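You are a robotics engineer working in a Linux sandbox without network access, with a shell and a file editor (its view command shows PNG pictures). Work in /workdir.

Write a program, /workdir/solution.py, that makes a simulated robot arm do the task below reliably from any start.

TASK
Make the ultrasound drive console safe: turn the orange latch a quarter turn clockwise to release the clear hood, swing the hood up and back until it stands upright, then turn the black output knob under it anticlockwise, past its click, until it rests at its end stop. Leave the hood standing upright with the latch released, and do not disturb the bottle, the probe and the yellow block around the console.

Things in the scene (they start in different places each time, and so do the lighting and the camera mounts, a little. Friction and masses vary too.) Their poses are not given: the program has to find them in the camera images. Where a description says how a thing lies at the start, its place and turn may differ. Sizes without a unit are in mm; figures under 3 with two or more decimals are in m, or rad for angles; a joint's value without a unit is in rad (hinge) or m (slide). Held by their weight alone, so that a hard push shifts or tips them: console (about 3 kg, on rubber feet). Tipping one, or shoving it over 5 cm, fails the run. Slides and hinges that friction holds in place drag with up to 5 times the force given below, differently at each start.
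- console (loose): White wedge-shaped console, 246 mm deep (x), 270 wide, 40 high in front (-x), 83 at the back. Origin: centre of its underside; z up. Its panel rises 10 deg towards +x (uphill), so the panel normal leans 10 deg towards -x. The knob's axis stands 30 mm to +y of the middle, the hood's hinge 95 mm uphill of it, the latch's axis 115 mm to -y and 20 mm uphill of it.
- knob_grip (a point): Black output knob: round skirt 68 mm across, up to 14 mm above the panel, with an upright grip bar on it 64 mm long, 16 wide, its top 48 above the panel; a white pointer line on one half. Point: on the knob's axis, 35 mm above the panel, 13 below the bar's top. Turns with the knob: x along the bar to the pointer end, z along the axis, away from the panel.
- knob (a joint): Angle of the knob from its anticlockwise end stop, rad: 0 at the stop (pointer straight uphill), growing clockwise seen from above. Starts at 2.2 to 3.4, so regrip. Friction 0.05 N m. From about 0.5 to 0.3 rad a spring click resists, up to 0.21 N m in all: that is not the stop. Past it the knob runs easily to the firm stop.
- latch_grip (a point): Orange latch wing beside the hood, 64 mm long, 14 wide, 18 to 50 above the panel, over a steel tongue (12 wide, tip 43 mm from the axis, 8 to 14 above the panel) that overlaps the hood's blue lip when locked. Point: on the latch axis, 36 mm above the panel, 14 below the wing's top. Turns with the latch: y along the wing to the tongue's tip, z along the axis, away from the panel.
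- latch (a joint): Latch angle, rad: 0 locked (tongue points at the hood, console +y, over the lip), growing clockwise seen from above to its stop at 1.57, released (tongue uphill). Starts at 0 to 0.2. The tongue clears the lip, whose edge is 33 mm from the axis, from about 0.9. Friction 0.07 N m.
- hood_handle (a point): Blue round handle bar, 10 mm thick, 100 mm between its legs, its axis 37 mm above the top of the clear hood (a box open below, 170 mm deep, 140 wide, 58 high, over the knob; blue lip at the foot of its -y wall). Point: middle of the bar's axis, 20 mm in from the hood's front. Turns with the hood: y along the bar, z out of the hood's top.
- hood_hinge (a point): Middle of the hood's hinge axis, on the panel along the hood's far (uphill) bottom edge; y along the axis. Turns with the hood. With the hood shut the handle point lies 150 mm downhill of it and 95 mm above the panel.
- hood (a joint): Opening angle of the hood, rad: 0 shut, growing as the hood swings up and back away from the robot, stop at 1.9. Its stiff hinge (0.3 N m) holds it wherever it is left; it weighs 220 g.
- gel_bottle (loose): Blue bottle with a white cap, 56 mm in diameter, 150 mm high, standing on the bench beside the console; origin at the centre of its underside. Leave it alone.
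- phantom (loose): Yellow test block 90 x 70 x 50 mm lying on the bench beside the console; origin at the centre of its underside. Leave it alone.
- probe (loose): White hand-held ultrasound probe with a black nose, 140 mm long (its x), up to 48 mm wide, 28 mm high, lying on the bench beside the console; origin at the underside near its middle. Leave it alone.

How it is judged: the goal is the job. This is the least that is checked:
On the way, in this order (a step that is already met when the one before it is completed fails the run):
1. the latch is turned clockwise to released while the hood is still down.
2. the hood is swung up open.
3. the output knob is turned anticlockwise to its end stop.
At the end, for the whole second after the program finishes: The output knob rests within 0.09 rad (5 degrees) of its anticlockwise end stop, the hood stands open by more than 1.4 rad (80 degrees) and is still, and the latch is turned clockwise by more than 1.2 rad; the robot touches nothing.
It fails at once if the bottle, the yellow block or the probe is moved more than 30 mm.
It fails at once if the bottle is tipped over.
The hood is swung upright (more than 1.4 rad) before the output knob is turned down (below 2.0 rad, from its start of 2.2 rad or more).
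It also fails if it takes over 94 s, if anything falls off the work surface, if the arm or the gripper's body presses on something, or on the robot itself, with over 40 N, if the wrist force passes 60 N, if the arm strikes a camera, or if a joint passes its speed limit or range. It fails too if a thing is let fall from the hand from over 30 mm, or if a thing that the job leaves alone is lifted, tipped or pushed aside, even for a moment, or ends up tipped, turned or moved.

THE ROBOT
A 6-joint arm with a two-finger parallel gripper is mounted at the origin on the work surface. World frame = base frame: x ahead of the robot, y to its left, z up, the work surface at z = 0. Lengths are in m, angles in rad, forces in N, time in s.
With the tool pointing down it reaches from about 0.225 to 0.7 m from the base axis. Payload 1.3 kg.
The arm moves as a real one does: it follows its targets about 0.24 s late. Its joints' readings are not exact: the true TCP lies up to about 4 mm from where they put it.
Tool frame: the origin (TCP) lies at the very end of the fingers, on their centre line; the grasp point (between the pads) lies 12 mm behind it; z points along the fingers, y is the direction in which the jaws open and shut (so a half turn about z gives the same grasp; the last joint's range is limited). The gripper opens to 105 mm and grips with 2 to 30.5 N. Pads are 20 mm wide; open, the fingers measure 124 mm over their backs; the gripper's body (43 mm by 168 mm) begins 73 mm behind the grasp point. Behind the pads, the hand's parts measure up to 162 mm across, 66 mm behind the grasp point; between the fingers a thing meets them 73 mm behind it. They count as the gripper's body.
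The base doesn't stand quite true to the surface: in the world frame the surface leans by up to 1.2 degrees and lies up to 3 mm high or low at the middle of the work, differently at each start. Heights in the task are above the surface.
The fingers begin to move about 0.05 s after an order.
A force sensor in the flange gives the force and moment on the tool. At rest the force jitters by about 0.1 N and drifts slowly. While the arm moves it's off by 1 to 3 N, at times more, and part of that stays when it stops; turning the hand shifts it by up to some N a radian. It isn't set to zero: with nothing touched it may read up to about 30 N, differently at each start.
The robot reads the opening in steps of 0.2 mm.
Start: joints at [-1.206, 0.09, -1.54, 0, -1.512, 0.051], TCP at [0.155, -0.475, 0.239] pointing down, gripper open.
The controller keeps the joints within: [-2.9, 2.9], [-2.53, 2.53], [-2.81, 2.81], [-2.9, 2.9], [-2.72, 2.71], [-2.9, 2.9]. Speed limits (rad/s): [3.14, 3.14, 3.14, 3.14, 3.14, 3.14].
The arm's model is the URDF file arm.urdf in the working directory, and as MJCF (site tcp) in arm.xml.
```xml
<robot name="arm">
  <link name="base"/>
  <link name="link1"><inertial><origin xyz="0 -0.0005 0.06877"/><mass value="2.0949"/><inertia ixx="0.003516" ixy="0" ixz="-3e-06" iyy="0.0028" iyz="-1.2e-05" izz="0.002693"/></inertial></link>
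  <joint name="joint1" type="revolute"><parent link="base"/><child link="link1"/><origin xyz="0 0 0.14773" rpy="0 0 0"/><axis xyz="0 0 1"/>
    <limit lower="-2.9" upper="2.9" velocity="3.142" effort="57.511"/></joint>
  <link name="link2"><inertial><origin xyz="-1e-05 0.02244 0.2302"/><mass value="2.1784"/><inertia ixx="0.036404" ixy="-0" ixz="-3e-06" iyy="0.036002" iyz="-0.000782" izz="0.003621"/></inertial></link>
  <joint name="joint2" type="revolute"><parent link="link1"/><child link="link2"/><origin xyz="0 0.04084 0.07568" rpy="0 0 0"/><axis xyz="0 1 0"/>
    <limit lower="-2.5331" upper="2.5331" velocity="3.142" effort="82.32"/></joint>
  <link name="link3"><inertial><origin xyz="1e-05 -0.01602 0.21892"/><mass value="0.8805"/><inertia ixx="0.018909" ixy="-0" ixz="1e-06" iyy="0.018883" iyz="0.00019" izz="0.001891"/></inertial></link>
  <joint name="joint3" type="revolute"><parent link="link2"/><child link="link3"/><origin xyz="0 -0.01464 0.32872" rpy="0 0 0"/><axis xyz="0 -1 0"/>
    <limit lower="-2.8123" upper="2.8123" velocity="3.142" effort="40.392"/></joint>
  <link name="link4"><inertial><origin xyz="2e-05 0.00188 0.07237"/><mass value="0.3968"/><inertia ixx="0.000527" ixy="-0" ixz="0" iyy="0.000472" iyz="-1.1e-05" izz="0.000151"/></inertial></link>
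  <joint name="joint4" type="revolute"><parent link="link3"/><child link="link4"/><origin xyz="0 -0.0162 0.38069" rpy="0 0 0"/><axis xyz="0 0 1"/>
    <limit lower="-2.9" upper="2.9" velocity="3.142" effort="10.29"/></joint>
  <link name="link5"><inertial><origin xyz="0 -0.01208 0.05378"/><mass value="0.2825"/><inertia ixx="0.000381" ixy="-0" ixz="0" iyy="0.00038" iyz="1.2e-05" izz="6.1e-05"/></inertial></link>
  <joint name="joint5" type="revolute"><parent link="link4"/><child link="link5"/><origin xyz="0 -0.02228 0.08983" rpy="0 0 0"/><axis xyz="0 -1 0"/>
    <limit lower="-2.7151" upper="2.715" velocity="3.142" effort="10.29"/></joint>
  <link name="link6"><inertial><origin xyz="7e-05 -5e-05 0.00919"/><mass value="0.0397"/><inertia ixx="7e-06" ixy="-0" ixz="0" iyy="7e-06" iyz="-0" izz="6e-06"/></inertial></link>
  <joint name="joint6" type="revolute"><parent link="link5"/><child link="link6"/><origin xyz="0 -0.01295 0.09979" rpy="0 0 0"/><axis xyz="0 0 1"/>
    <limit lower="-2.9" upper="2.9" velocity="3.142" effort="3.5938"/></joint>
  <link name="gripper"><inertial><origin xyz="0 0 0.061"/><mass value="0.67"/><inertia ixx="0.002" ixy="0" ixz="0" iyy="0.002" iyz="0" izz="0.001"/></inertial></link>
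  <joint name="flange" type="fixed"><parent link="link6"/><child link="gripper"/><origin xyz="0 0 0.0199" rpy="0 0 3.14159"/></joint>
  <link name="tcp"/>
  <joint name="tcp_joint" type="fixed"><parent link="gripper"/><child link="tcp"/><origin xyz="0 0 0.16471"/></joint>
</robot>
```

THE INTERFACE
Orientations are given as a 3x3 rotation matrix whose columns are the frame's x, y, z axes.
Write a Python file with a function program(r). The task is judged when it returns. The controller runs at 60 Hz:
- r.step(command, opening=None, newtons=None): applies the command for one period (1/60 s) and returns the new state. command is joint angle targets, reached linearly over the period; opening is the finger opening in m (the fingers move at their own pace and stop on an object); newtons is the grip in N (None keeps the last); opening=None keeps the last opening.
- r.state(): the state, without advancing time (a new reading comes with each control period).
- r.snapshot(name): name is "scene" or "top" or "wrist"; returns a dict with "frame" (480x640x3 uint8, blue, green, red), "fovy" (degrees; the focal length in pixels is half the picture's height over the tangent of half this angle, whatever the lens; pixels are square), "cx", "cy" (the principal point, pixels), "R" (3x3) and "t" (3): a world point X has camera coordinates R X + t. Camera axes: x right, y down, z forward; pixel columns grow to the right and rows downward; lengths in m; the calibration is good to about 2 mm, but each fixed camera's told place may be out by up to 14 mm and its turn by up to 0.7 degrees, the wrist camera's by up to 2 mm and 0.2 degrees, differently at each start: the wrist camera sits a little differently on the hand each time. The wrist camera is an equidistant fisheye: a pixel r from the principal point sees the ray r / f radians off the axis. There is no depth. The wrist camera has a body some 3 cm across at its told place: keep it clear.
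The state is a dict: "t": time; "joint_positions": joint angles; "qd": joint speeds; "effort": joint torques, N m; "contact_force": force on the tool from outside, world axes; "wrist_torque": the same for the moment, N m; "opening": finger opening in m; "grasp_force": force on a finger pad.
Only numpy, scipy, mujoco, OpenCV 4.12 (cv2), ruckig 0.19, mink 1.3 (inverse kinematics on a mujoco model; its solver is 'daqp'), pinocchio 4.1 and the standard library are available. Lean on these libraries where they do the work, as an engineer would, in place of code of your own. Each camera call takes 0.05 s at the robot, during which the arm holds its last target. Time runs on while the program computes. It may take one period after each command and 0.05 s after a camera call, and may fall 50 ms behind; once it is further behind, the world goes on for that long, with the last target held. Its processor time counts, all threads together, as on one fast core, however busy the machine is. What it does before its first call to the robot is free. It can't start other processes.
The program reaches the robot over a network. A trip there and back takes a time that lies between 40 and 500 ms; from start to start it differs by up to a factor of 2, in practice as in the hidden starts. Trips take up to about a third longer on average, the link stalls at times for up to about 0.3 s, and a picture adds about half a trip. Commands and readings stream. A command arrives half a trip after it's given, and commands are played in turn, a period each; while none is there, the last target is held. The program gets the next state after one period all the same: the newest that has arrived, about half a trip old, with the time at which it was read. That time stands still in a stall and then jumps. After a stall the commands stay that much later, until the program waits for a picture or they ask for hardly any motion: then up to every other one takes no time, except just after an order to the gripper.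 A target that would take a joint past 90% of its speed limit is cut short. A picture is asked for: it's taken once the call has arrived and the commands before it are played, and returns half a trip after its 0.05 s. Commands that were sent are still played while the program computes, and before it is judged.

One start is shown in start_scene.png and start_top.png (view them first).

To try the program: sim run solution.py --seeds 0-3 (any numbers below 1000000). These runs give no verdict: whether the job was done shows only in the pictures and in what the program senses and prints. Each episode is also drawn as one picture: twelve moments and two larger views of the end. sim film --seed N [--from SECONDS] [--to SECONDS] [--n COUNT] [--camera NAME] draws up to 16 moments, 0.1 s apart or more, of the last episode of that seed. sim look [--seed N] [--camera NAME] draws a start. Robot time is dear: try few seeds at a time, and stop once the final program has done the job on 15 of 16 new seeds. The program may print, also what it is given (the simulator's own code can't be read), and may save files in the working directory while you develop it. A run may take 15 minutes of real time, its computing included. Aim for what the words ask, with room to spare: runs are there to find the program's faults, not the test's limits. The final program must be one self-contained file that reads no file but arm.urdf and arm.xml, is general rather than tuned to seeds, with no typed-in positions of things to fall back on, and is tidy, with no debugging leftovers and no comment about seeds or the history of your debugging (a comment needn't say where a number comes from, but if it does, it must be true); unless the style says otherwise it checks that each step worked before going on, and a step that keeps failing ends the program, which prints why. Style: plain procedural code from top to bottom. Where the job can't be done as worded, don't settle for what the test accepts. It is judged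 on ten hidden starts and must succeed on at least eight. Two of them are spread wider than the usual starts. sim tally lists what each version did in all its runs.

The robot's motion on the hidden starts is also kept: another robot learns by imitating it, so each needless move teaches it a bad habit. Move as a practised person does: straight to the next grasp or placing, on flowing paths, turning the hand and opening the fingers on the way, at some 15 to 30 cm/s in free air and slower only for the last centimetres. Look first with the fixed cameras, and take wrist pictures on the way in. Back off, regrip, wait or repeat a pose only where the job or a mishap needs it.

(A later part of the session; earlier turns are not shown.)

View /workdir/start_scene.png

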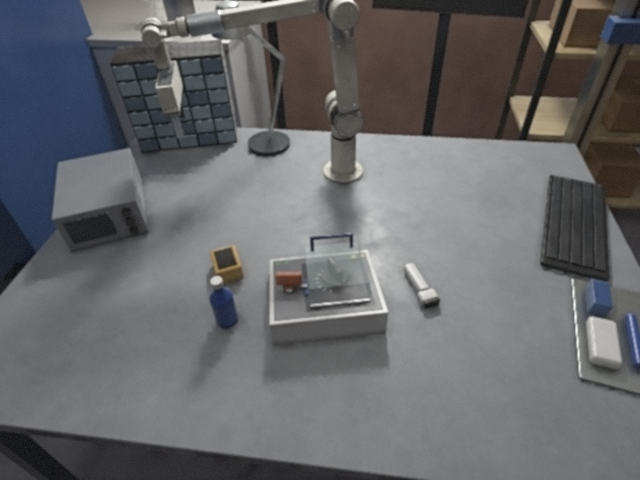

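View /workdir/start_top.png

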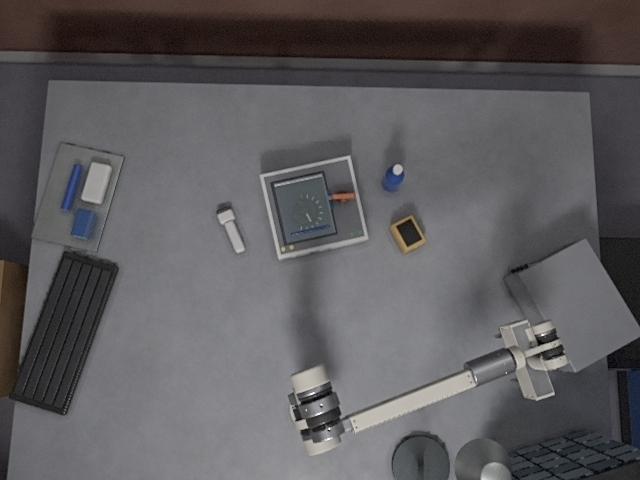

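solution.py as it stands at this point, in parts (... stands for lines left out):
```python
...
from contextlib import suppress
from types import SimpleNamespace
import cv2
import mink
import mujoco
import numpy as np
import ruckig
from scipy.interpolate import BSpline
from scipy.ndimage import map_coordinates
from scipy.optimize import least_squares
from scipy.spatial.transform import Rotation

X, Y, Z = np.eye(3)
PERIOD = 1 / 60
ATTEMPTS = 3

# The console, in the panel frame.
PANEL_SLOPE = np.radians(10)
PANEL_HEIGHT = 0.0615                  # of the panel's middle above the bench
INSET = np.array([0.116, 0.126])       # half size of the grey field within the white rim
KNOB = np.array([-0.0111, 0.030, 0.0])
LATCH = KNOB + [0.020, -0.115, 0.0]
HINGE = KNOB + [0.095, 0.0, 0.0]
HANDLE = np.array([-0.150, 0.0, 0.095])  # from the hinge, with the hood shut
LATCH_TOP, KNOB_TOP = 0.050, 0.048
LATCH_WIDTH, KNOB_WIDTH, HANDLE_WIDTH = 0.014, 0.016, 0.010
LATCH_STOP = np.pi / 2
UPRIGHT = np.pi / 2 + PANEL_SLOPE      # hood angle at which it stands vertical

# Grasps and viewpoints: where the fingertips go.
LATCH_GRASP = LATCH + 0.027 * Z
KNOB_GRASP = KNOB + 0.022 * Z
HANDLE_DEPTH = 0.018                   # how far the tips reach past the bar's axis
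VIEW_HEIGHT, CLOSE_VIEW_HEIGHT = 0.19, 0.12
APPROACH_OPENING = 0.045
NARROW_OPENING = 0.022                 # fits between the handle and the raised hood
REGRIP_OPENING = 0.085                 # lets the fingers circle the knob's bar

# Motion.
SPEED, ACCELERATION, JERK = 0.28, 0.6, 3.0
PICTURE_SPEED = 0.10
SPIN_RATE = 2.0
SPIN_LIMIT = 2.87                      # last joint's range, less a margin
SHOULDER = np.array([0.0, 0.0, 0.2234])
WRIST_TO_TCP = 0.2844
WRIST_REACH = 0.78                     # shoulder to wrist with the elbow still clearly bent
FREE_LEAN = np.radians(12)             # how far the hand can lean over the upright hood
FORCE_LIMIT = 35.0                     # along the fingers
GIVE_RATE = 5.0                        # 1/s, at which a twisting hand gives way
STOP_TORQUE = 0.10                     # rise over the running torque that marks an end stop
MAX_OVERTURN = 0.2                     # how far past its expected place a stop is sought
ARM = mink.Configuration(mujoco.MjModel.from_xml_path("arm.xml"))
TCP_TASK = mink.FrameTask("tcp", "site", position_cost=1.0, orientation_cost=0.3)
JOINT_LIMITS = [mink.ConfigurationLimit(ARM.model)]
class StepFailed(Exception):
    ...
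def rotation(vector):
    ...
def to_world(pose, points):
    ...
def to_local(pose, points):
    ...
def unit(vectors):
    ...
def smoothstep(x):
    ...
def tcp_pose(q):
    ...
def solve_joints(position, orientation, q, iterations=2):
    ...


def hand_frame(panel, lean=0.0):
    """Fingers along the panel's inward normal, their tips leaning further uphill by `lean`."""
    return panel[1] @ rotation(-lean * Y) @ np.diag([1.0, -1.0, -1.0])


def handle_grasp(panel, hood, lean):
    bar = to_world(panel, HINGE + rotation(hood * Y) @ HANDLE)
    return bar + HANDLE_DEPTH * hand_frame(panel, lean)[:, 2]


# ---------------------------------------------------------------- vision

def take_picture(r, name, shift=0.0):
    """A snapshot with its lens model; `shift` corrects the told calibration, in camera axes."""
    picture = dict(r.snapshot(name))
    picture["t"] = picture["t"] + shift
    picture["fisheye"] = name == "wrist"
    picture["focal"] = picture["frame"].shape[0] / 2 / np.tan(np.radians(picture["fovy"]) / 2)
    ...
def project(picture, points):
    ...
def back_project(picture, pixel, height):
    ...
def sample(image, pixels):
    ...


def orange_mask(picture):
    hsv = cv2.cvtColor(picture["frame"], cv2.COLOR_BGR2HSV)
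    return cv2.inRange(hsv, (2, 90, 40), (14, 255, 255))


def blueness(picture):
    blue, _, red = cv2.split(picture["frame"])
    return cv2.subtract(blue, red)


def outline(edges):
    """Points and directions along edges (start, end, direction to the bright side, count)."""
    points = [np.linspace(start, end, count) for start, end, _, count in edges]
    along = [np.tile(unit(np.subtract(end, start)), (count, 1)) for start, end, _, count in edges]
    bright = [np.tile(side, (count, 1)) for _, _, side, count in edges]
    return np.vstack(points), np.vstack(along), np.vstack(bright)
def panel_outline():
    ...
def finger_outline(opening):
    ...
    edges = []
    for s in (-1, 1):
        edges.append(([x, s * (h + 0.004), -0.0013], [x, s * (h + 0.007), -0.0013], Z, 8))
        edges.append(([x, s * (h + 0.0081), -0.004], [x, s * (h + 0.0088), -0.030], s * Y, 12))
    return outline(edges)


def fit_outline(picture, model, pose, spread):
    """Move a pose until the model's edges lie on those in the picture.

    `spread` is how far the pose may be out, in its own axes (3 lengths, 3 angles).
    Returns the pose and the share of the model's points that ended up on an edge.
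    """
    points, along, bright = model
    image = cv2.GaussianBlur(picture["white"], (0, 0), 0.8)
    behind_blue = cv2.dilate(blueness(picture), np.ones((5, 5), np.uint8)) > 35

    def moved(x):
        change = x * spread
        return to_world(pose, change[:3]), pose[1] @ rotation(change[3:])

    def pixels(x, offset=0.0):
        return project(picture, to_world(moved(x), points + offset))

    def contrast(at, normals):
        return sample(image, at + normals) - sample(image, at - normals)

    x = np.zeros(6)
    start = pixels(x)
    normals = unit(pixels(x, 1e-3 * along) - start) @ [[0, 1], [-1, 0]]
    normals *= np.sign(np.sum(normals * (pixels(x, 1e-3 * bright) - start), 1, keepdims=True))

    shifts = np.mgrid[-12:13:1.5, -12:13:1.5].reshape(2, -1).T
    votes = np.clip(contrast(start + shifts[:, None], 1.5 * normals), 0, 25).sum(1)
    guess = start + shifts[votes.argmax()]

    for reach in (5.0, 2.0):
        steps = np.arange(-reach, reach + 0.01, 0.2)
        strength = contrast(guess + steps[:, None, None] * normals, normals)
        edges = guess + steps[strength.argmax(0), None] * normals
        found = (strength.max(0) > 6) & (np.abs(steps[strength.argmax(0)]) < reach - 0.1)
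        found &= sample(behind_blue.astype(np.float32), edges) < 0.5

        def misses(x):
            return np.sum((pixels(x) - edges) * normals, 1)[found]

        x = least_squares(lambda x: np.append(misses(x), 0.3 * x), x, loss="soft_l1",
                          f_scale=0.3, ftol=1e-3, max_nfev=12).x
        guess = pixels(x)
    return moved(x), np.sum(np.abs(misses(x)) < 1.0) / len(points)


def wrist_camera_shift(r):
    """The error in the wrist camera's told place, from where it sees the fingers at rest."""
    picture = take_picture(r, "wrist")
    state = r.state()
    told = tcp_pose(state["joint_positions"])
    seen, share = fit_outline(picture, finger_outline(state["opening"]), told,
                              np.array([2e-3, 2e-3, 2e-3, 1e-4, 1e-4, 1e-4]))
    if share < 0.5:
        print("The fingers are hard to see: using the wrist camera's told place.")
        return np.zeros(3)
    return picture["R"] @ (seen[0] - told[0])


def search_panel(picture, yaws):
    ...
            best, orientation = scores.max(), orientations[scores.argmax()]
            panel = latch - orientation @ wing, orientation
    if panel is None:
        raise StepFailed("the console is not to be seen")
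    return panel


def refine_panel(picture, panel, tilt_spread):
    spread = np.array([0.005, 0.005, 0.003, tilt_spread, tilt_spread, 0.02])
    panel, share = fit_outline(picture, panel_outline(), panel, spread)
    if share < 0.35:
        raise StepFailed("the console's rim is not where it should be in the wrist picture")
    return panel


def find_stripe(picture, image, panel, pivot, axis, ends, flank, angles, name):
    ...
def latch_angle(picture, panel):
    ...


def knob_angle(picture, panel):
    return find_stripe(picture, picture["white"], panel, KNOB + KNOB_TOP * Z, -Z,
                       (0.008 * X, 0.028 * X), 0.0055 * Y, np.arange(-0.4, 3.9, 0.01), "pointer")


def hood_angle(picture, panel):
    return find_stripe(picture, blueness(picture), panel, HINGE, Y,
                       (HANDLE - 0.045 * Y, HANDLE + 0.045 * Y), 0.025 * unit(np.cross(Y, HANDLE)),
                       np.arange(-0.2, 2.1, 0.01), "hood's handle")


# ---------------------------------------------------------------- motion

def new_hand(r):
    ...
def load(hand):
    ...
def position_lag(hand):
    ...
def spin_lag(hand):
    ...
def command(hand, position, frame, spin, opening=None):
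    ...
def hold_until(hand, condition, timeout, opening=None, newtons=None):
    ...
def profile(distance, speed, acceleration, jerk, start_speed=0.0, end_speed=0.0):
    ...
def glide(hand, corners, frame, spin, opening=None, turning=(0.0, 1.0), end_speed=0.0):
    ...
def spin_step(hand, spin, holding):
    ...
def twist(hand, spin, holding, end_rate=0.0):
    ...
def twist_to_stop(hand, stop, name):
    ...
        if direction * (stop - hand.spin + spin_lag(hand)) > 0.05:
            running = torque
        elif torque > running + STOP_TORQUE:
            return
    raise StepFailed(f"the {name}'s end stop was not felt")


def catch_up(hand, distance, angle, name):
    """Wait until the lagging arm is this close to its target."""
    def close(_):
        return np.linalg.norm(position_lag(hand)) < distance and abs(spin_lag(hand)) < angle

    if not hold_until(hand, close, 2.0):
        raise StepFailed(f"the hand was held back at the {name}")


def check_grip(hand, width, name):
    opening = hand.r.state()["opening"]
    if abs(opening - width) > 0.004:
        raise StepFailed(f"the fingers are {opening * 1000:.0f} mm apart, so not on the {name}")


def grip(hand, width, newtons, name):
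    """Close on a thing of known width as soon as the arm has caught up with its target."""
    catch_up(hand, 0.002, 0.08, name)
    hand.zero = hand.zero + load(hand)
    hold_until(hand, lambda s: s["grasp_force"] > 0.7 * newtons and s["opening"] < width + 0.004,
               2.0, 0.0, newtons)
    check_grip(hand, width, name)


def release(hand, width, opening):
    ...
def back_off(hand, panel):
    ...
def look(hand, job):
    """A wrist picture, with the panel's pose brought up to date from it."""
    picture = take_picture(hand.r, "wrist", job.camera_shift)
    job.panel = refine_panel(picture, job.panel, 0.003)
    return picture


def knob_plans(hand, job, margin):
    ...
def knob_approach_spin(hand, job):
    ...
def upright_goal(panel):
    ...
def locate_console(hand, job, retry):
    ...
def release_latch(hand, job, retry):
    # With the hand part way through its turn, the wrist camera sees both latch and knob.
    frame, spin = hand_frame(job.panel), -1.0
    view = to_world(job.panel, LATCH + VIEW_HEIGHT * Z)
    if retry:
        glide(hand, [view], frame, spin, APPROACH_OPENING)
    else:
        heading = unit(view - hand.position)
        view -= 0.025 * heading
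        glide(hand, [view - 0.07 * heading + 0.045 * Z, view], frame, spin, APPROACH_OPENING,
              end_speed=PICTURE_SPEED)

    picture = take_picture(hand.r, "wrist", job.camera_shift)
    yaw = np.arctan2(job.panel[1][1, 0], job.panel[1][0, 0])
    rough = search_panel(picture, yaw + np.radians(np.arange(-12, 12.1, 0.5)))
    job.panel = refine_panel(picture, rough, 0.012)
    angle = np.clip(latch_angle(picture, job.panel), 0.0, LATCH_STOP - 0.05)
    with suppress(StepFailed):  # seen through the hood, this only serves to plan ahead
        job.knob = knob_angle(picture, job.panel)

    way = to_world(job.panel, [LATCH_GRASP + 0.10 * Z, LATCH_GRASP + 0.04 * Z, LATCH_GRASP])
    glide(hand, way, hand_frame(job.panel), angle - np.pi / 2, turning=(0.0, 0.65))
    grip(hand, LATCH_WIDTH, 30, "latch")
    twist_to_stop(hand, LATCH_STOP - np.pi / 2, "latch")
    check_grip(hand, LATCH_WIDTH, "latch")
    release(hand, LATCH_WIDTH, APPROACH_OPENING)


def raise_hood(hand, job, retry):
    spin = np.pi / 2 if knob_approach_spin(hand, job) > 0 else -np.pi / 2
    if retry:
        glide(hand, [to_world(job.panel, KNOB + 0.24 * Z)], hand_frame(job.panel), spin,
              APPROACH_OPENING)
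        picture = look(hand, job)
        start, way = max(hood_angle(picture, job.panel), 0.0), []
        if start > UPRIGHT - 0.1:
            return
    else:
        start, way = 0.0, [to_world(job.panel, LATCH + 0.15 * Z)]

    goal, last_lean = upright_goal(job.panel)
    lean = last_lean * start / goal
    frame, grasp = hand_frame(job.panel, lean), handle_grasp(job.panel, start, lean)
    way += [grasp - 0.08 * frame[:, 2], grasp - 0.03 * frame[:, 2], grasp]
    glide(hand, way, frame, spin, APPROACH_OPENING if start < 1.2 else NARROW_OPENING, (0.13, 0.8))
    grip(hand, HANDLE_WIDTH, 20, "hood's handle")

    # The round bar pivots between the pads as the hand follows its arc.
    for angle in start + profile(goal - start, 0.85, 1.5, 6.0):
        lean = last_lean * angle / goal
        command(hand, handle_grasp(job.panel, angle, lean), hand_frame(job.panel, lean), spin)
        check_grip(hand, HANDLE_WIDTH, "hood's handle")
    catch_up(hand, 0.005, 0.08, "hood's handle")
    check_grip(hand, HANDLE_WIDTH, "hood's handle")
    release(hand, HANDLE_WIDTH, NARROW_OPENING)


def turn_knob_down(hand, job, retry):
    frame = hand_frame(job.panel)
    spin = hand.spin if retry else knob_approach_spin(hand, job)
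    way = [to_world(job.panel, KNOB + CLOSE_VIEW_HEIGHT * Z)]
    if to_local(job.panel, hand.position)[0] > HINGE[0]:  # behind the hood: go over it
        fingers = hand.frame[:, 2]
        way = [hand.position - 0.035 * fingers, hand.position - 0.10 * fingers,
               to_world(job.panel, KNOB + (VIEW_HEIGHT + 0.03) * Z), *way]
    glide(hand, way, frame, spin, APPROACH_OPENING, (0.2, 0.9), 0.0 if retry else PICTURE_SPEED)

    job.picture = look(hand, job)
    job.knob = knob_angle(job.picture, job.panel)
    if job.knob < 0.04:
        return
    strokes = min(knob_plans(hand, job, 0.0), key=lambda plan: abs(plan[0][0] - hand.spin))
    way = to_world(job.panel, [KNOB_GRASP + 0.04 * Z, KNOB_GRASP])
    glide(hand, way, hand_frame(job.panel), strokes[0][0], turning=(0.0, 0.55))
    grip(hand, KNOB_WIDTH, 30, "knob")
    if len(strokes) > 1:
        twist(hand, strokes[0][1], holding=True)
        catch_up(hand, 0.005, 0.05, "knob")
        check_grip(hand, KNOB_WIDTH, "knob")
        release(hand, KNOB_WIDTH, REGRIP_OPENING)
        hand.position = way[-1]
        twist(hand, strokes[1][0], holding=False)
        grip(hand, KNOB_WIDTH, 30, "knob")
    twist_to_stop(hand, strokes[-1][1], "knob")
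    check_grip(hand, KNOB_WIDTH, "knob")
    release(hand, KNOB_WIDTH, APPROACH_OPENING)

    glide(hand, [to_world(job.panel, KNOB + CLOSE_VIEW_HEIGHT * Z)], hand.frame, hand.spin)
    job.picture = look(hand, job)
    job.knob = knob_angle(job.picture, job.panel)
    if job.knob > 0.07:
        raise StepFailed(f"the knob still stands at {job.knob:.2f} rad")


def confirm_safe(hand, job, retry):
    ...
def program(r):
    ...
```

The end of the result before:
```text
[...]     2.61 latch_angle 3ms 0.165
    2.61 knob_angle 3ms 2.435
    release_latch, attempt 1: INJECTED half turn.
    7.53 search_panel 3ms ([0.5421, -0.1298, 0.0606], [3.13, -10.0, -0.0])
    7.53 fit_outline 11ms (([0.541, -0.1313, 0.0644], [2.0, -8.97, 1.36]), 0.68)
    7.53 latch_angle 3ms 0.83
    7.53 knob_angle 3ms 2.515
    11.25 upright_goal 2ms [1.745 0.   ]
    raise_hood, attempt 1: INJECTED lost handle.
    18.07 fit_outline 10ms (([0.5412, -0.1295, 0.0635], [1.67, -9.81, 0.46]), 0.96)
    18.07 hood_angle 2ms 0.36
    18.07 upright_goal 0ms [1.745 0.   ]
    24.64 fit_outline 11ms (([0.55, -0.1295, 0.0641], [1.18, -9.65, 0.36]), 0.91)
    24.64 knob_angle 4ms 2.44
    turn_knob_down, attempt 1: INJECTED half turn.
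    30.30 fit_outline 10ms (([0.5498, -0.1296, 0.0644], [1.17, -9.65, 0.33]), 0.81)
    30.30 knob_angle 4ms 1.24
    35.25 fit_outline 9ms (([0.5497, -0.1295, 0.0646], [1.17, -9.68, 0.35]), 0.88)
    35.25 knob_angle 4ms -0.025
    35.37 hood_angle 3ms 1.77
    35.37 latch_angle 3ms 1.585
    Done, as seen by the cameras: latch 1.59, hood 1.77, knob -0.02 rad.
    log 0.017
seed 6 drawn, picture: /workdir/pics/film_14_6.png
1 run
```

```bash
cd /workdir; python dev/plot.py 0.009 0.017; python - <<'E'
import sys,pickle,cv2,numpy as np
sys.path.insert(0,'.');import solution as S
np.set_printoptions(precision=1,suppress=True,linewidth=170)
d=pickle.load(open('data/run_0.009.pkl','rb'));L=d['log'];print([(n,round(t,2)) for n,k,t in d['ev']])
for q,s,o in L[::10]:
    if 8.6<s['t']<15.2: print('%.2f'%s['t'],(S.tcp_pose(s['joint_positions'])[0]-S.tcp_pose(q)[0])*1e3,(s['joint_positions']-q)*1e3,s['contact_force'],round(s['opening'],4))
d=pickle.load(open('data/run_0.017.pkl','rb'))
cv2.imwrite('pics/b.png',np.hstack([d['pics'][i][1]['frame'] for i in(2,3,4)]))
E
```

View /workdir/pics/a.png

View /workdir/pics/b.png

```text
[('wrist_camera_shift', 0.0), ('fit_outline', 0.11), ('search_panel', 0.47), ('glide', 0.47), ('search_panel', 3.08), ('fit_outline', 3.08), ('latch_angle', 3.08), ('knob_angle', 3.08), ('glide', 3.08), ('grip', 4.22), ('twist_to_stop', 4.93), ('twist', 4.93), ('release', 6.72), ('upright_goal', 6.88), ('glide', 6.88), ('grip', 9.17), ('back_off', 14.68), ('glide', 15.18), ('glide', 16.12), ('fit_outline', 17.75), ('hood_angle', 17.75), ('glide', 17.75), ('fit_outline', 19.4), ('knob_angle', 19.4), ('glide', 19.4), ('grip', 20.27), ('twist', 20.86), ('release', 22.46), ('twist', 22.62), ('grip', 24.91), ('twist_to_stop', 25.48), ('twist', 25.48), ('release', 27.43), ('glide', 27.59), ('fit_outline', 28.77), ('knob_angle', 28.77), ('hood_angle', 28.91), ('latch_angle', 28.91)]
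8.67 [  6.5 -24.7  35.6] [-49.1  -4.9  71.4   9.8 -68.7 103.2] [  3.4 -25.8  -3.9] 0.0449
8.82 [-1.6 -8.3 47.4] [-16.2 -43.1  54.9   4.4 -88.9  33.9] [  2.7 -25.5  -3.3] 0.0449
9.00 [-3.  -2.2 38.4] [ -3.8 -46.   31.8   1.6 -68.1   8.8] [  2.4 -26.3  -3.3] 0.0449
9.17 [-2.  -0.8 16.4] [ -1.2 -21.1  12.2   0.6 -31.7   2.4] [  2.6 -25.7  -2.7] 0.0449
9.33 [-0.7 -0.4  5. ] [ -0.5  -6.3   3.9   0.2 -10.3   0.6] [  3.1 -25.9  -3.1] 0.0449
9.50 [ 0.  -0.1  1.7] [-0.2 -1.9  1.5  0.  -2.9  0.2] [  2.7 -26.5  -3.6] 0.0449
9.67 [ 0.1 -0.   0.7] [-0.1 -0.7  0.6  0.  -0.8  0.1] [  3.  -26.2  -3. ] 0.0357
9.83 [-1.1  0.3 -0.1] [ 0.6 -0.5 -0.4  0.2 -3.5  0. ] [ -4.1 -25.5   3. ] 0.0094
10.00 [-1.7  0.4 -1.4] [ 0.8 -0.4 -3.   0.3 -1.4  0.3] [ -3.8 -25.4   2.4] 0.0094
10.17 [-4.4  1.1 -7.8] [  2.1  -0.3 -16.6   1.    8.8   1.6] [ -3.8 -25.5   2.3] 0.0094
10.33 [-11.    2.8 -20.3] [  5.1  -2.9 -46.2   2.3  27.5   4.1] [  2.4 -25.6  -7.2] 0.0094
10.50 [-20.2   5.  -32.9] [  9.7 -11.4 -81.7   3.   40.8   7.8] [ -0.  -25.5 -11.2] 0.0094
10.67 [-27.7   6.9 -35.4] [  13.   -33.5 -111.4    3.7   44.9   11.4] [ -7.4 -24.8  -7.4] 0.0094
10.83 [-32.8   8.4 -33.5] [  15.5  -55.6 -133.1    3.5   45.7   14.1] [ -7.2 -25.   -6.6] 0.0094
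11.00 [-36.5   9.4 -28.4] [  16.8  -76.  -147.6    2.8   41.9   15.6] [ -7.7 -24.9  -4. ] 0.0094
11.17 [-39.2   9.9 -21.3] [  17.2  -94.7 -157.9    1.8   37.    16.2] [ -8.2 -24.9  -2.1] 0.0094
11.33 [-41.   10.2 -13.8] [  17.  -110.8 -166.2    1.    32.9   16.2] [ -7.5 -26.   -1.4] 0.0094
11.50 [-42.3  10.3  -6.6] [  16.3 -124.4 -173.5    0.5   29.2   15.7] [ -7.3 -25.4  -1.3] 0.0094
11.67 [-42.9  10.2   0.6] [  15.4 -136.2 -179.8    0.1   25.8   14.9] [ -5.7 -25.5  -0. ] 0.0094
11.83 [-42.8   9.9   7.6] [  14.2 -146.2 -185.3   -0.2   22.8   13.8] [ -5.7 -26.2   0. ] 0.0094
12.00 [-41.5   9.4  14.4] [  12.7 -153.4 -188.2   -0.3   20.1   12.4] [ -4.9 -26.4  -0.5] 0.0094
12.17 [-36.    8.   18.9] [  10.4 -145.2 -173.2   -0.5   16.3   10.1] [ -4.5 -26.3   0.2] 0.0094
12.33 [-26.2   5.9  18.4] [   7.4 -114.7 -133.5   -0.5   11.4    7.1] [ -4.7 -25.8  -0.1] 0.0094
12.50 [-15.1   3.6  14.3] [  4.6 -72.2 -80.3  -0.8   6.1   4.1] [ -3.8 -26.3  -1.4] 0.0094
12.67 [-5.9  1.8  9.2] [  2.5 -32.8 -31.9  -1.1   1.9   1.7] [ -3.9 -26.8  -1.3] 0.0094
12.83 [-1.4  0.9  6.5] [  1.5 -12.5  -6.8  -1.3  -0.4   0.6] [ -3.7 -26.   -1.3] 0.0094
13.00 [0.1 0.6 5.6] [ 1.2 -5.9  1.4 -1.4 -1.1  0.1] [ -3.9 -26.2  -1.6] 0.0094
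13.17 [0.5 0.5 5.3] [ 1.1 -4.   3.8 -1.4 -1.5  0. ] [ -4.  -26.   -1.4] 0.0094
13.33 [0.6 0.5 5.3] [ 1.1 -3.5  4.4 -1.4 -1.6 -0. ] [ -3.7 -26.2  -1.3] 0.0094
13.50 [0.6 0.5 5.3] [ 1.1 -3.4  4.5 -1.4 -1.6 -0. ] [ -4.  -26.3  -1.4] 0.0094
13.67 [0.6 0.5 5.3] [ 1.1 -3.4  4.6 -1.4 -1.6 -0. ] [ -4.  -26.2  -1.5] 0.0094
13.82 [0.6 0.5 5.3] [ 1.1 -3.4  4.6 -1.4 -1.6 -0. ] [ -4.1 -26.   -1.8] 0.0094
14.00 [0.6 0.5 5.3] [ 1.1 -3.4  4.6 -1.4 -1.6 -0. ] [ -4.  -26.3  -1.4] 0.0094
14.17 [0.6 0.5 5.3] [ 1.1 -3.4  4.6 -1.4 -1.6 -0. ] [ -3.9 -26.2  -1.5] 0.0094
14.33 [0.6 0.5 5.3] [ 1.1 -3.4  4.6 -1.4 -1.6 -0. ] [ -3.9 -26.2  -1.2] 0.0094
14.50 [0.6 0.5 5.3] [ 1.1 -3.4  4.6 -1.4 -1.6 -0. ] [ -4.1 -26.2  -1.6] 0.0094
14.67 [0.6 0.5 5.3] [ 1.1 -3.4  4.6 -1.4 -1.6 -0. ] [ -3.9 -26.5  -1.5] 0.0094
14.83 [ 0.3  0.1 -0. ] [ 0.1  0.3  0.2  0.1  1.  -0. ] [  1.2 -25.6  -3.5] 0.0131
15.00 [0.5 0.1 0.2] [ 0.   0.5  0.9  0.1  1.  -0. ] [  1.2 -26.   -3.6] 0.0218
15.17 [0.5 0.1 0.2] [ 0.   0.5  0.9  0.1  1.  -0. ] [  1.3 -25.8  -3.8] 0.0221
```

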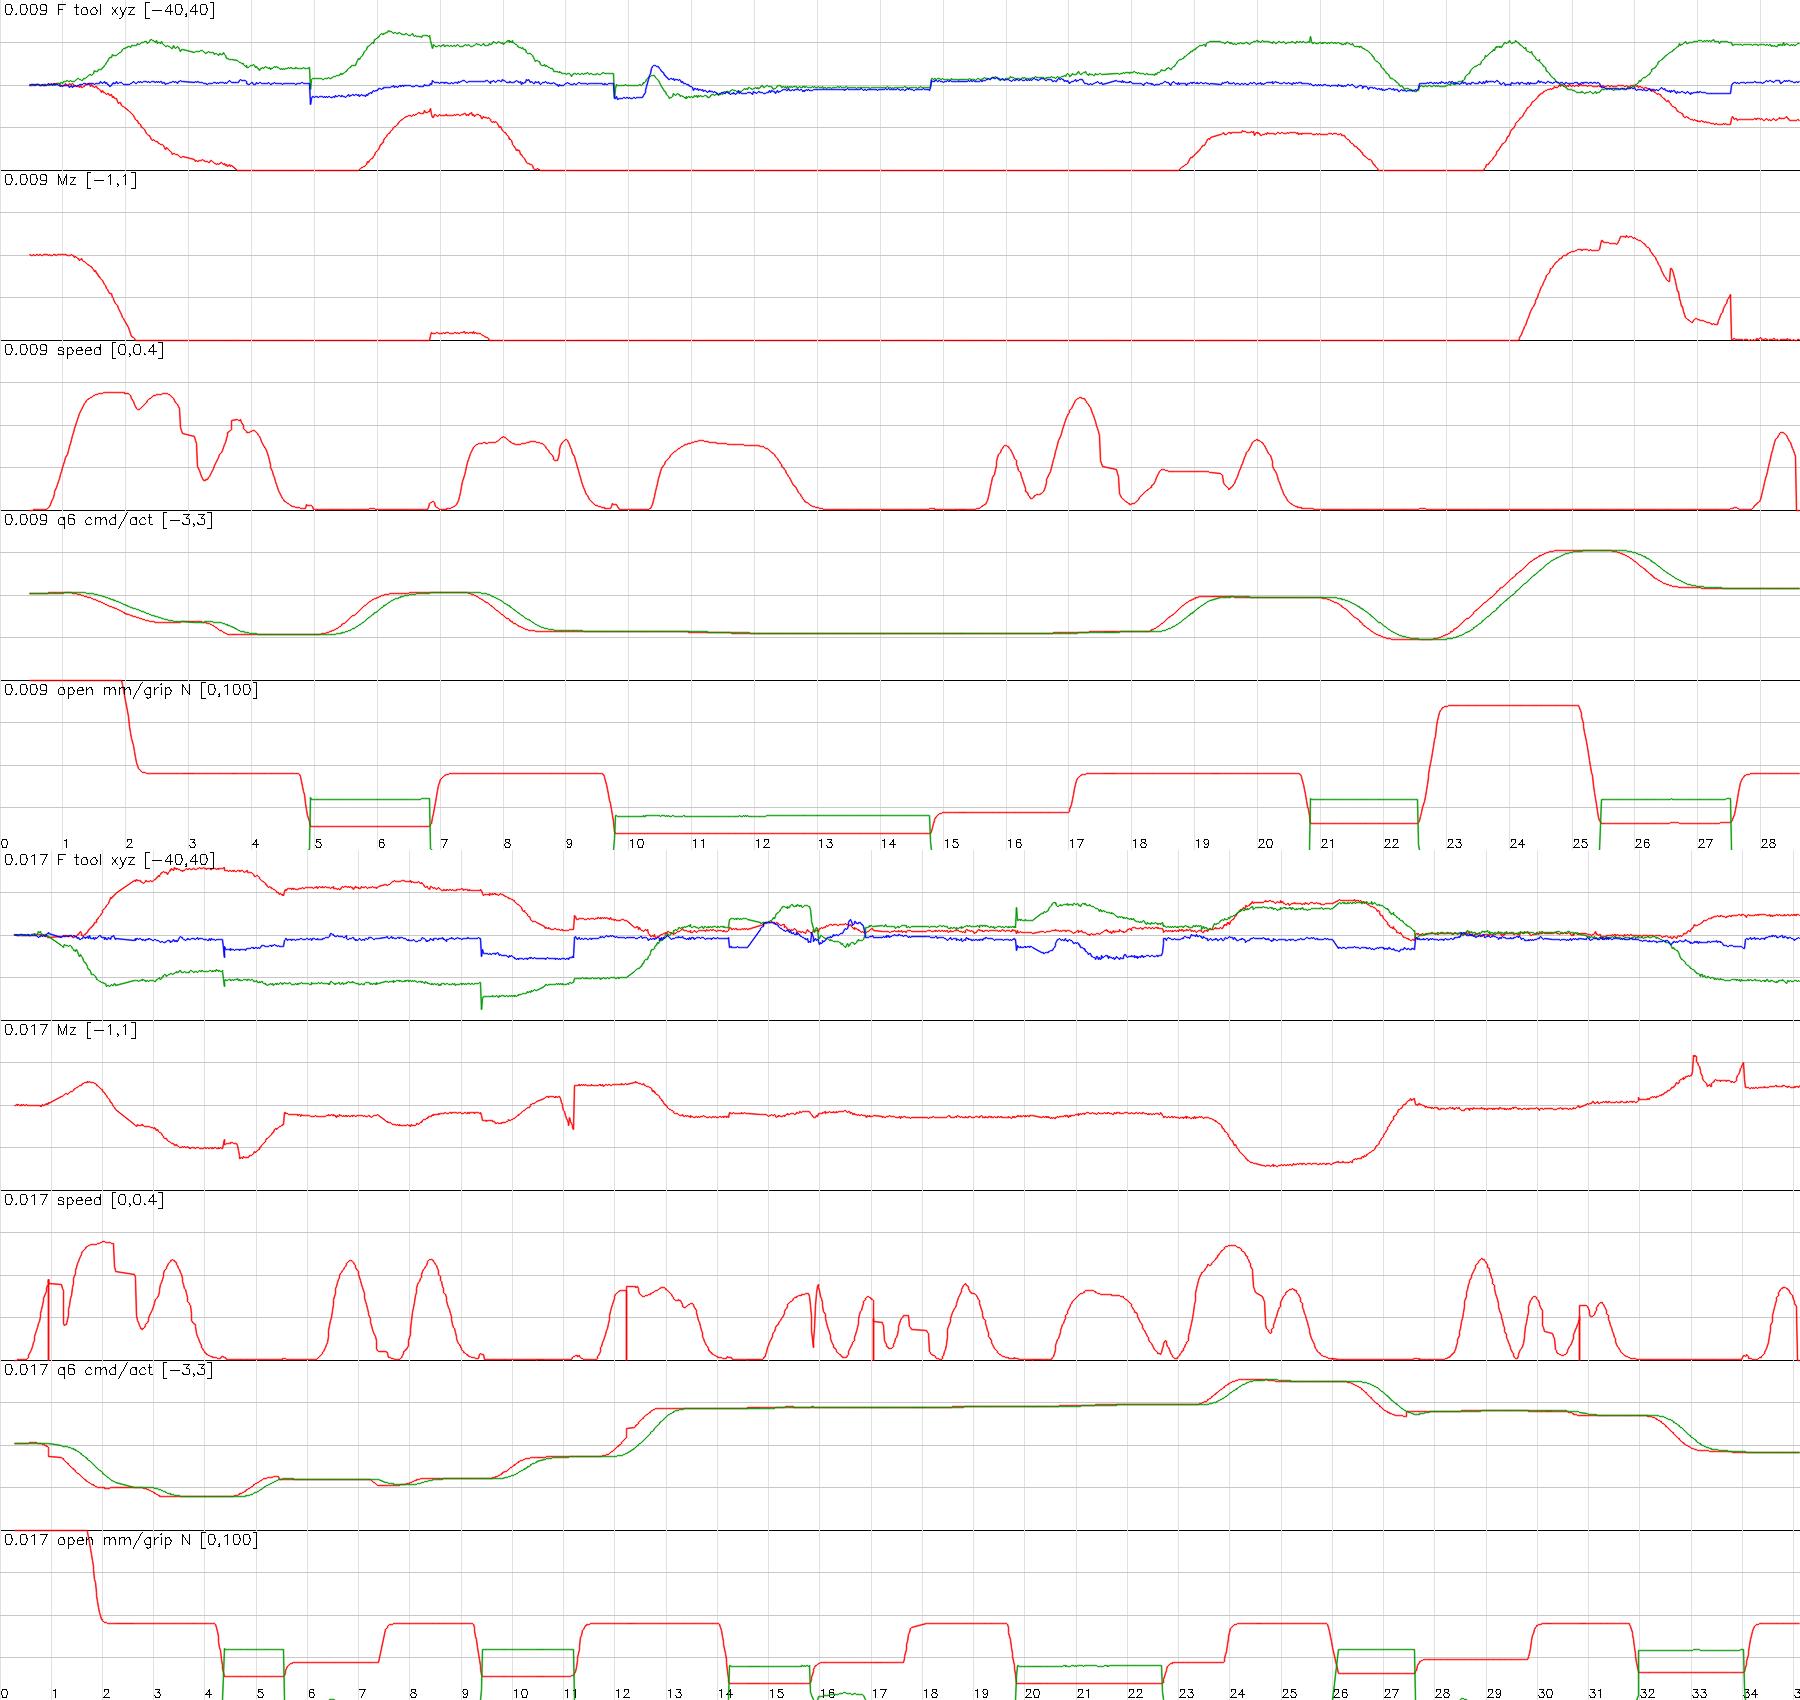

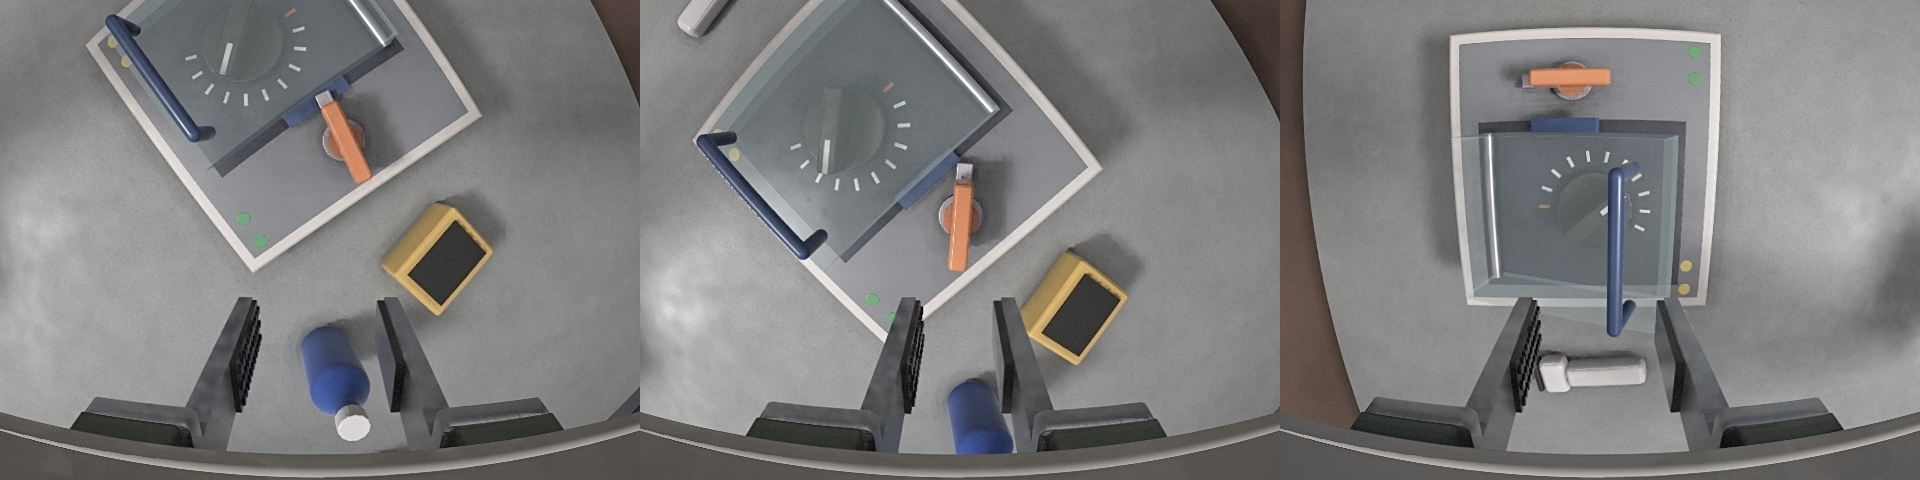

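```bash
cd /workdir; python - <<'E'
s=open('solution.py').read()
def rep(a,b):
    global s
    assert s.count(a)==1,(s.count(a),a);s=s.replace(a,b)
def between(a,b,new):
    global s
    i=s.index(a);j=s.index(b,i) if b else len(s);s=s[:i]+new+s[j:]
rep("HANDLE_DEPTH = 0.018                   # how far the tips reach past the bar's axis","HANDLE_DEPTH = 0.022                   # how far the tips reach past the bar's axis, hood shut")
between("def handle_grasp","# ---------------------------------------------------------------- vision",'''def handle_grasp(panel, hood, lean):
    """Where the fingertips are at a hood angle, the round bar rolling along the pushing pad."""
    bar = to_world(panel, HINGE + rotation(hood * Y) @ HANDLE)
    depth = HANDLE_DEPTH - HANDLE_WIDTH / 2 * (hood + lean)
    return bar + depth * hand_frame(panel, lean)[:, 2]


''')
rep("    # The round bar pivots between the pads as the hand follows its arc.\n","")
between("def catch_up","def check_grip",'''def catch_up(hand, distance, name):
    """Wait for the lagging arm to come this close to its target; fail if it stays well short."""
    def within(distance, angle):
        return np.linalg.norm(position_lag(hand)) < distance and abs(spin_lag(hand)) < angle

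    hold_until(hand, lambda state: within(distance, 0.07), 1.5)
    if not within(distance + 0.005, 0.15):
        raise StepFailed(f"the hand was held back at the {name}")


''')
rep("catch_up(hand, 0.002, 0.08, name)","catch_up(hand, 0.002, name)")
rep("catch_up(hand, 0.005, 0.08, \"hood's handle\")","catch_up(hand, 0.010, \"hood's handle\")")
rep("catch_up(hand, 0.005, 0.05, \"knob\")","catch_up(hand, 0.005, \"knob\")")
rep("def fit_outline(picture, model, pose, spread):","def fit_outline(picture, model, pose, spread, search):")
rep('''    `spread` is how far the pose may be out, in its own axes (3 lengths, 3 angles).
''','''    `spread` is the pose's likely error in its own axes (3 lengths, 3 angles); `search` is how
    many pixels away the outline is sought.
''')
rep('''    behind_blue = cv2.dilate(blueness(picture), np.ones((5, 5), np.uint8)) > 35
''','')
rep('''        found &= sample(behind_blue.astype(np.float32), edges) < 0.5
''','')
rep('''    shifts = np.mgrid[-12:13:1.5, -12:13:1.5].reshape(2, -1).T
    votes = np.clip(contrast(start + shifts[:, None], 1.5 * normals), 0, 25).sum(1)
''','''    shifts = np.mgrid[-search:search + 1:2.0, -search:search + 1:2.0].reshape(2, -1).T
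    votes = np.clip(contrast(start + shifts[:, None], 2 * normals), 0, 25).sum(1)
''')
rep("for reach in (5.0, 2.0):","for reach in (6.0, 3.0, 1.5):")
rep("np.array([2e-3, 2e-3, 2e-3, 1e-4, 1e-4, 1e-4]))","np.array([2e-3, 2e-3, 2e-3, 1e-4, 1e-4, 1e-4]), 12)")
between("def refine_panel","    if share < 0.35",'''def refine_panel(picture, panel, tilt_spread, search):
    """The panel's pose from the rim's inner edge, leaving out what the shut hood's handle hides."""
    model = panel_outline()
    bar = HINGE + HANDLE + np.linspace(-0.055 * Y, 0.055 * Y, 30)
    gaps = cdist(project(picture, to_world(panel, model[0])), project(picture, to_world(panel, bar)))
    model = [part[gaps.min(1) > 18] for part in model]
    spread = np.array([0.01, 0.01, 0.003, tilt_spread, tilt_spread, 0.02])
    panel, share = fit_outline(picture, model, panel, spread, search)
''')
rep("from scipy.spatial.transform","from scipy.spatial.distance import cdist\nfrom scipy.spatial.transform")
rep("refine_panel(picture, job.panel, 0.003)","refine_panel(picture, job.panel, 0.003, 30)")
rep("refine_panel(picture, rough, 0.012)","refine_panel(picture, rough, 0.012, 14)")
rep('''def blueness(picture):
    blue, _, red = cv2.split(picture["frame"])
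    return cv2.subtract(blue, red)


''','')
rep('''def hood_angle(picture, panel):
    return find_stripe(picture, blueness(picture), panel''','''def hood_angle(picture, panel):
    blue, _, red = cv2.split(picture["frame"])
    return find_stripe(picture, cv2.subtract(blue, red), panel''')
open('solution.py','w').write(s)
E
cat > dev/perturb.py <<'E'
import sys,pickle,glob,time,numpy as np
sys.path.insert(0,'.');import solution as S
np.set_printoptions(precision=2,suppress=True,linewidth=170);rng=np.random.default_rng(0)
class F:
    def __init__(s,c,st=None):s.c=c;s.st=st
    def snapshot(s,n):return s.c
    def state(s):return s.st
for f in sorted(glob.glob('data/run_*')):
    d=pickle.load(open(f,'rb'));P=d['pics'];sh=S.wrist_camera_shift(F(P[0][1],P[0][2]));W=[S.take_picture(F(p[1]),'wrist',sh) for p in P[1:] if p[0]=='wrist']
    p=S.search_panel(S.take_picture(F(P[1][1]),'top'),np.radians(np.arange(-90,91)));yaw=np.arctan2(p[1][1,0],p[1][0,0])
    p=S.refine_panel(W[0],S.search_panel(W[0],yaw+np.radians(np.arange(-12,12.1,.5))),.012,14);print(f,sh*1e3,p[0]*1e3,S.Rotation.from_matrix(p[1]).as_euler('ZYX',True))
    for w in W[1:]:
        t=time.time();p=S.refine_panel(w,p,.003,30);t=time.time()-t;e=[]
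        for k in range(12):
            a=rng.uniform(0,6.3);q=(p[0]+.015*np.array([np.cos(a),np.sin(a),0]),S.rotation(S.Z*rng.uniform(-.04,.04))@p[1])
            try:e.append(np.linalg.norm(S.refine_panel(w,q,.003,30)[0]-p[0])*1e3)
            except S.StepFailed:e.append(-1)
        print('    ',p[0]*1e3,S.Rotation.from_matrix(p[1]).as_euler('ZYX',True),'%.0fms'%(t*1e3),np.round(e,1))
E
python dev/perturb.py;  python dev/kin.py | awk 'NR%6==0' | cut -c1-210
```

```text
data/run_0.003.pkl [1.59 2.98 0.51] [575.07 -14.51  66.58] [ -9.95 -10.4    1.14]
     [576.59 -14.16  65.97] [-10.05 -10.39   1.04] 17ms [0.1 0.3 0.1 0.  0.  0.2 0.2 0.2 0.1 0.1 0.3 0.1]
     [576.43 -14.61  66.44] [-10.03 -10.35   1.1 ] 14ms [ 0.1  0.3  0.   0.1  0.1  0.2  0.1  0.   0.2 14.8  0.1  0.1]
data/run_0.004.pkl [ 0.98  1.91 -0.13] [526.43 -69.1   62.06] [ 15.31 -11.51  -0.08]
     [525.7  -69.37  62.63] [ 15.31 -11.81  -0.08] 17ms [22.4  0.1  0.1  0.1 26.6  0.1  0.1 22.4  0.   0.   0.   0. ]
     [525.56 -69.14  62.92] [ 15.28 -11.72  -0.07] 14ms [ 0.1  0.  18.4  0.  15.  18.4  0.  18.4  0.   0.1  0.   0.1]
data/run_0.006.pkl [1.03 3.24 1.19] [612.69  17.67  63.08] [-17.27 -10.38   1.19]
     [615.27  15.19  62.14] [-17.82 -10.37   1.19] 15ms [0.4 0.1 0.2 0.1 0.1 0.1 0.2 0.2 0.2 0.1 0.2 0.3]
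     [615.16  15.93  63.47] [-17.62 -10.23   1.37] 15ms [20.8 22.2  0.  22.2  0.   0.1 22.2  0.1 22.2 22.2  0.1 22.2]
data/run_0.009.pkl [1.31 0.22 1.29] [635.73 -32.77  63.11] [-12.06 -10.29   1.32]
     [638.72 -32.57  61.75] [-12.23 -10.31   1.16] 13ms [ 0.   0.1  0.   0.1  0.   0.1  0.1  0.1  0.   0.  15.3  0. ]
     [637.77 -33.4   62.5 ] [-12.32 -10.39   1.18] 13ms [ 0.   0.   0.1  0.  18.1  0.1  0.1  0.   0.   0.1  0.1  0. ]
     [637.45 -33.63  62.8 ] [-12.33 -10.36   1.21] 18ms [14.4  0.   0.1  0.   0.  14.3  0.1  0.1  0.   0.   0.1  0. ]
data/run_0.016.pkl [1.01 0.99 2.36] [592.42 -91.78  66.28] [-25.99  -9.69  -0.27]
     [593.55 -92.96  66.18] [-26.11  -9.56  -0.13] 17ms [0.1 0.2 0.1 0.1 0.2 0.3 0.  0.1 0.3 0.1 0.3 0.3]
     [592.99 -93.01  66.14] [-26.17  -9.8   -0.11] 21ms [ 0.1 22.2 22.2  0.   0.  18.8 22.2 18.8  0.1  0.  22.2 22.2]
data/run_0.017.pkl [ 1.47  2.37 -0.65] [ 541.61 -130.19   63.94] [ 1.62 -9.6   0.18]
     [ 541.1  -130.14   63.92] [ 1.69 -9.69  0.22] 20ms [0.1 0.  0.  0.1 0.1 0.1 0.  0.1 0.1 0.1 0.1 0.1]
     [ 541.25 -129.46   63.71] [ 1.67 -9.73  0.4 ] 15ms [0.  0.  0.  0.  0.1 0.1 0.1 0.1 0.1 0.1 0.1 0. ]
     [ 550.03 -129.55   64.17] [ 1.18 -9.63  0.34] 17ms [ 0.  18.4  0.   0.   0.   0.1  0.   0.   0.   0.  28.5  0. ]
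     [ 549.77 -129.69   64.43] [ 1.2  -9.6   0.39] 12ms [0.1 0.  0.1 0.  0.1 0.  0.  0.  0.  0.1 0.  0. ]
     [ 549.65 -129.55   64.69] [ 1.16 -9.68  0.38] 13ms [ 0.  0.  0.  0.  0.  0.  0. 18.  0.  0.  0.  0.]
data/run_0.036.pkl [-0.47  2.72  0.57] [552.19  54.29  61.7 ] [-3.4  -9.5   0.13]
     [552.96  53.81  61.14] [-3.5  -9.46  0.19] 14ms [0. 0. 0. 0. 0. 0. 0. 0. 0. 0. 0. 0.]
     [552.77  53.8   61.9 ] [-3.53 -9.43  0.14] 13ms [0.  0.  0.  0.1 0.1 0.  0.  0.  0.  0.  0.  0. ]
(0.45, -0.15, 20, 3.35) t=19.5 grips=3 hood=1.69 elbow=1.25 q6=2.65 v=[0.5 0.5 0.5 0.2 0.6 2.5] {'fing-hood': 11, 'fing-handle': 11, 'body-hood': 20, 'body-handle': 7, 'cam-hood': 20} []
(0.55, 0, 0, 3.35) t=23.3 grips=4 hood=1.69 elbow=0.72 q6=1.71 v=[0.6 0.9 1.2 0.1 0.5 2.3] {'fing-hood': 11, 'fing-handle': 11, 'body-hood': 20, 'body-handle': 7, 'cam-hood': 20} []
(0.55, 0.17, 45, 3.35) t=23.9 grips=4 hood=1.69 elbow=0.70 q6=2.12 v=[0.6 0.9 1.2 0.1 0.5 2.2] {'fing-hood': 11, 'fing-handle': 14, 'body-hood': 20, 'body-handle': 7, 'cam-hood': 20} []
(0.62, -0.17, -55, 3.35) t=19.5 grips=3 hood=1.68 elbow=0.48 q6=2.54 v=[0.6 0.8 1.1 0.1 0.5 2.3] {'fing-hood': 11, 'fing-handle': 14, 'body-hood': 14, 'body-handle': 7, 'cam-hood': 19} []
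(0.62, 0.15, -30, 3.35) t=20.3 grips=3 hood=1.68 elbow=0.49 q6=2.62 v=[0.7 0.8 1.  0.1 0.5 2.3] {'fing-hood': 11, 'fing-handle': 12, 'body-hood': 16, 'body-handle': 7, 'cam-hood': 19} []
(0.67, -0.15, 20, 3.35) t=20.1 grips=3 hood=1.66 elbow=0.49 q6=2.78 v=[0.5 0.6 0.8 0.1 0.5 2.1] {'fing-hood': 11, 'fing-handle': 12, 'body-hood': 11, 'body-handle': 7, 'cam-hood': 16} []
```

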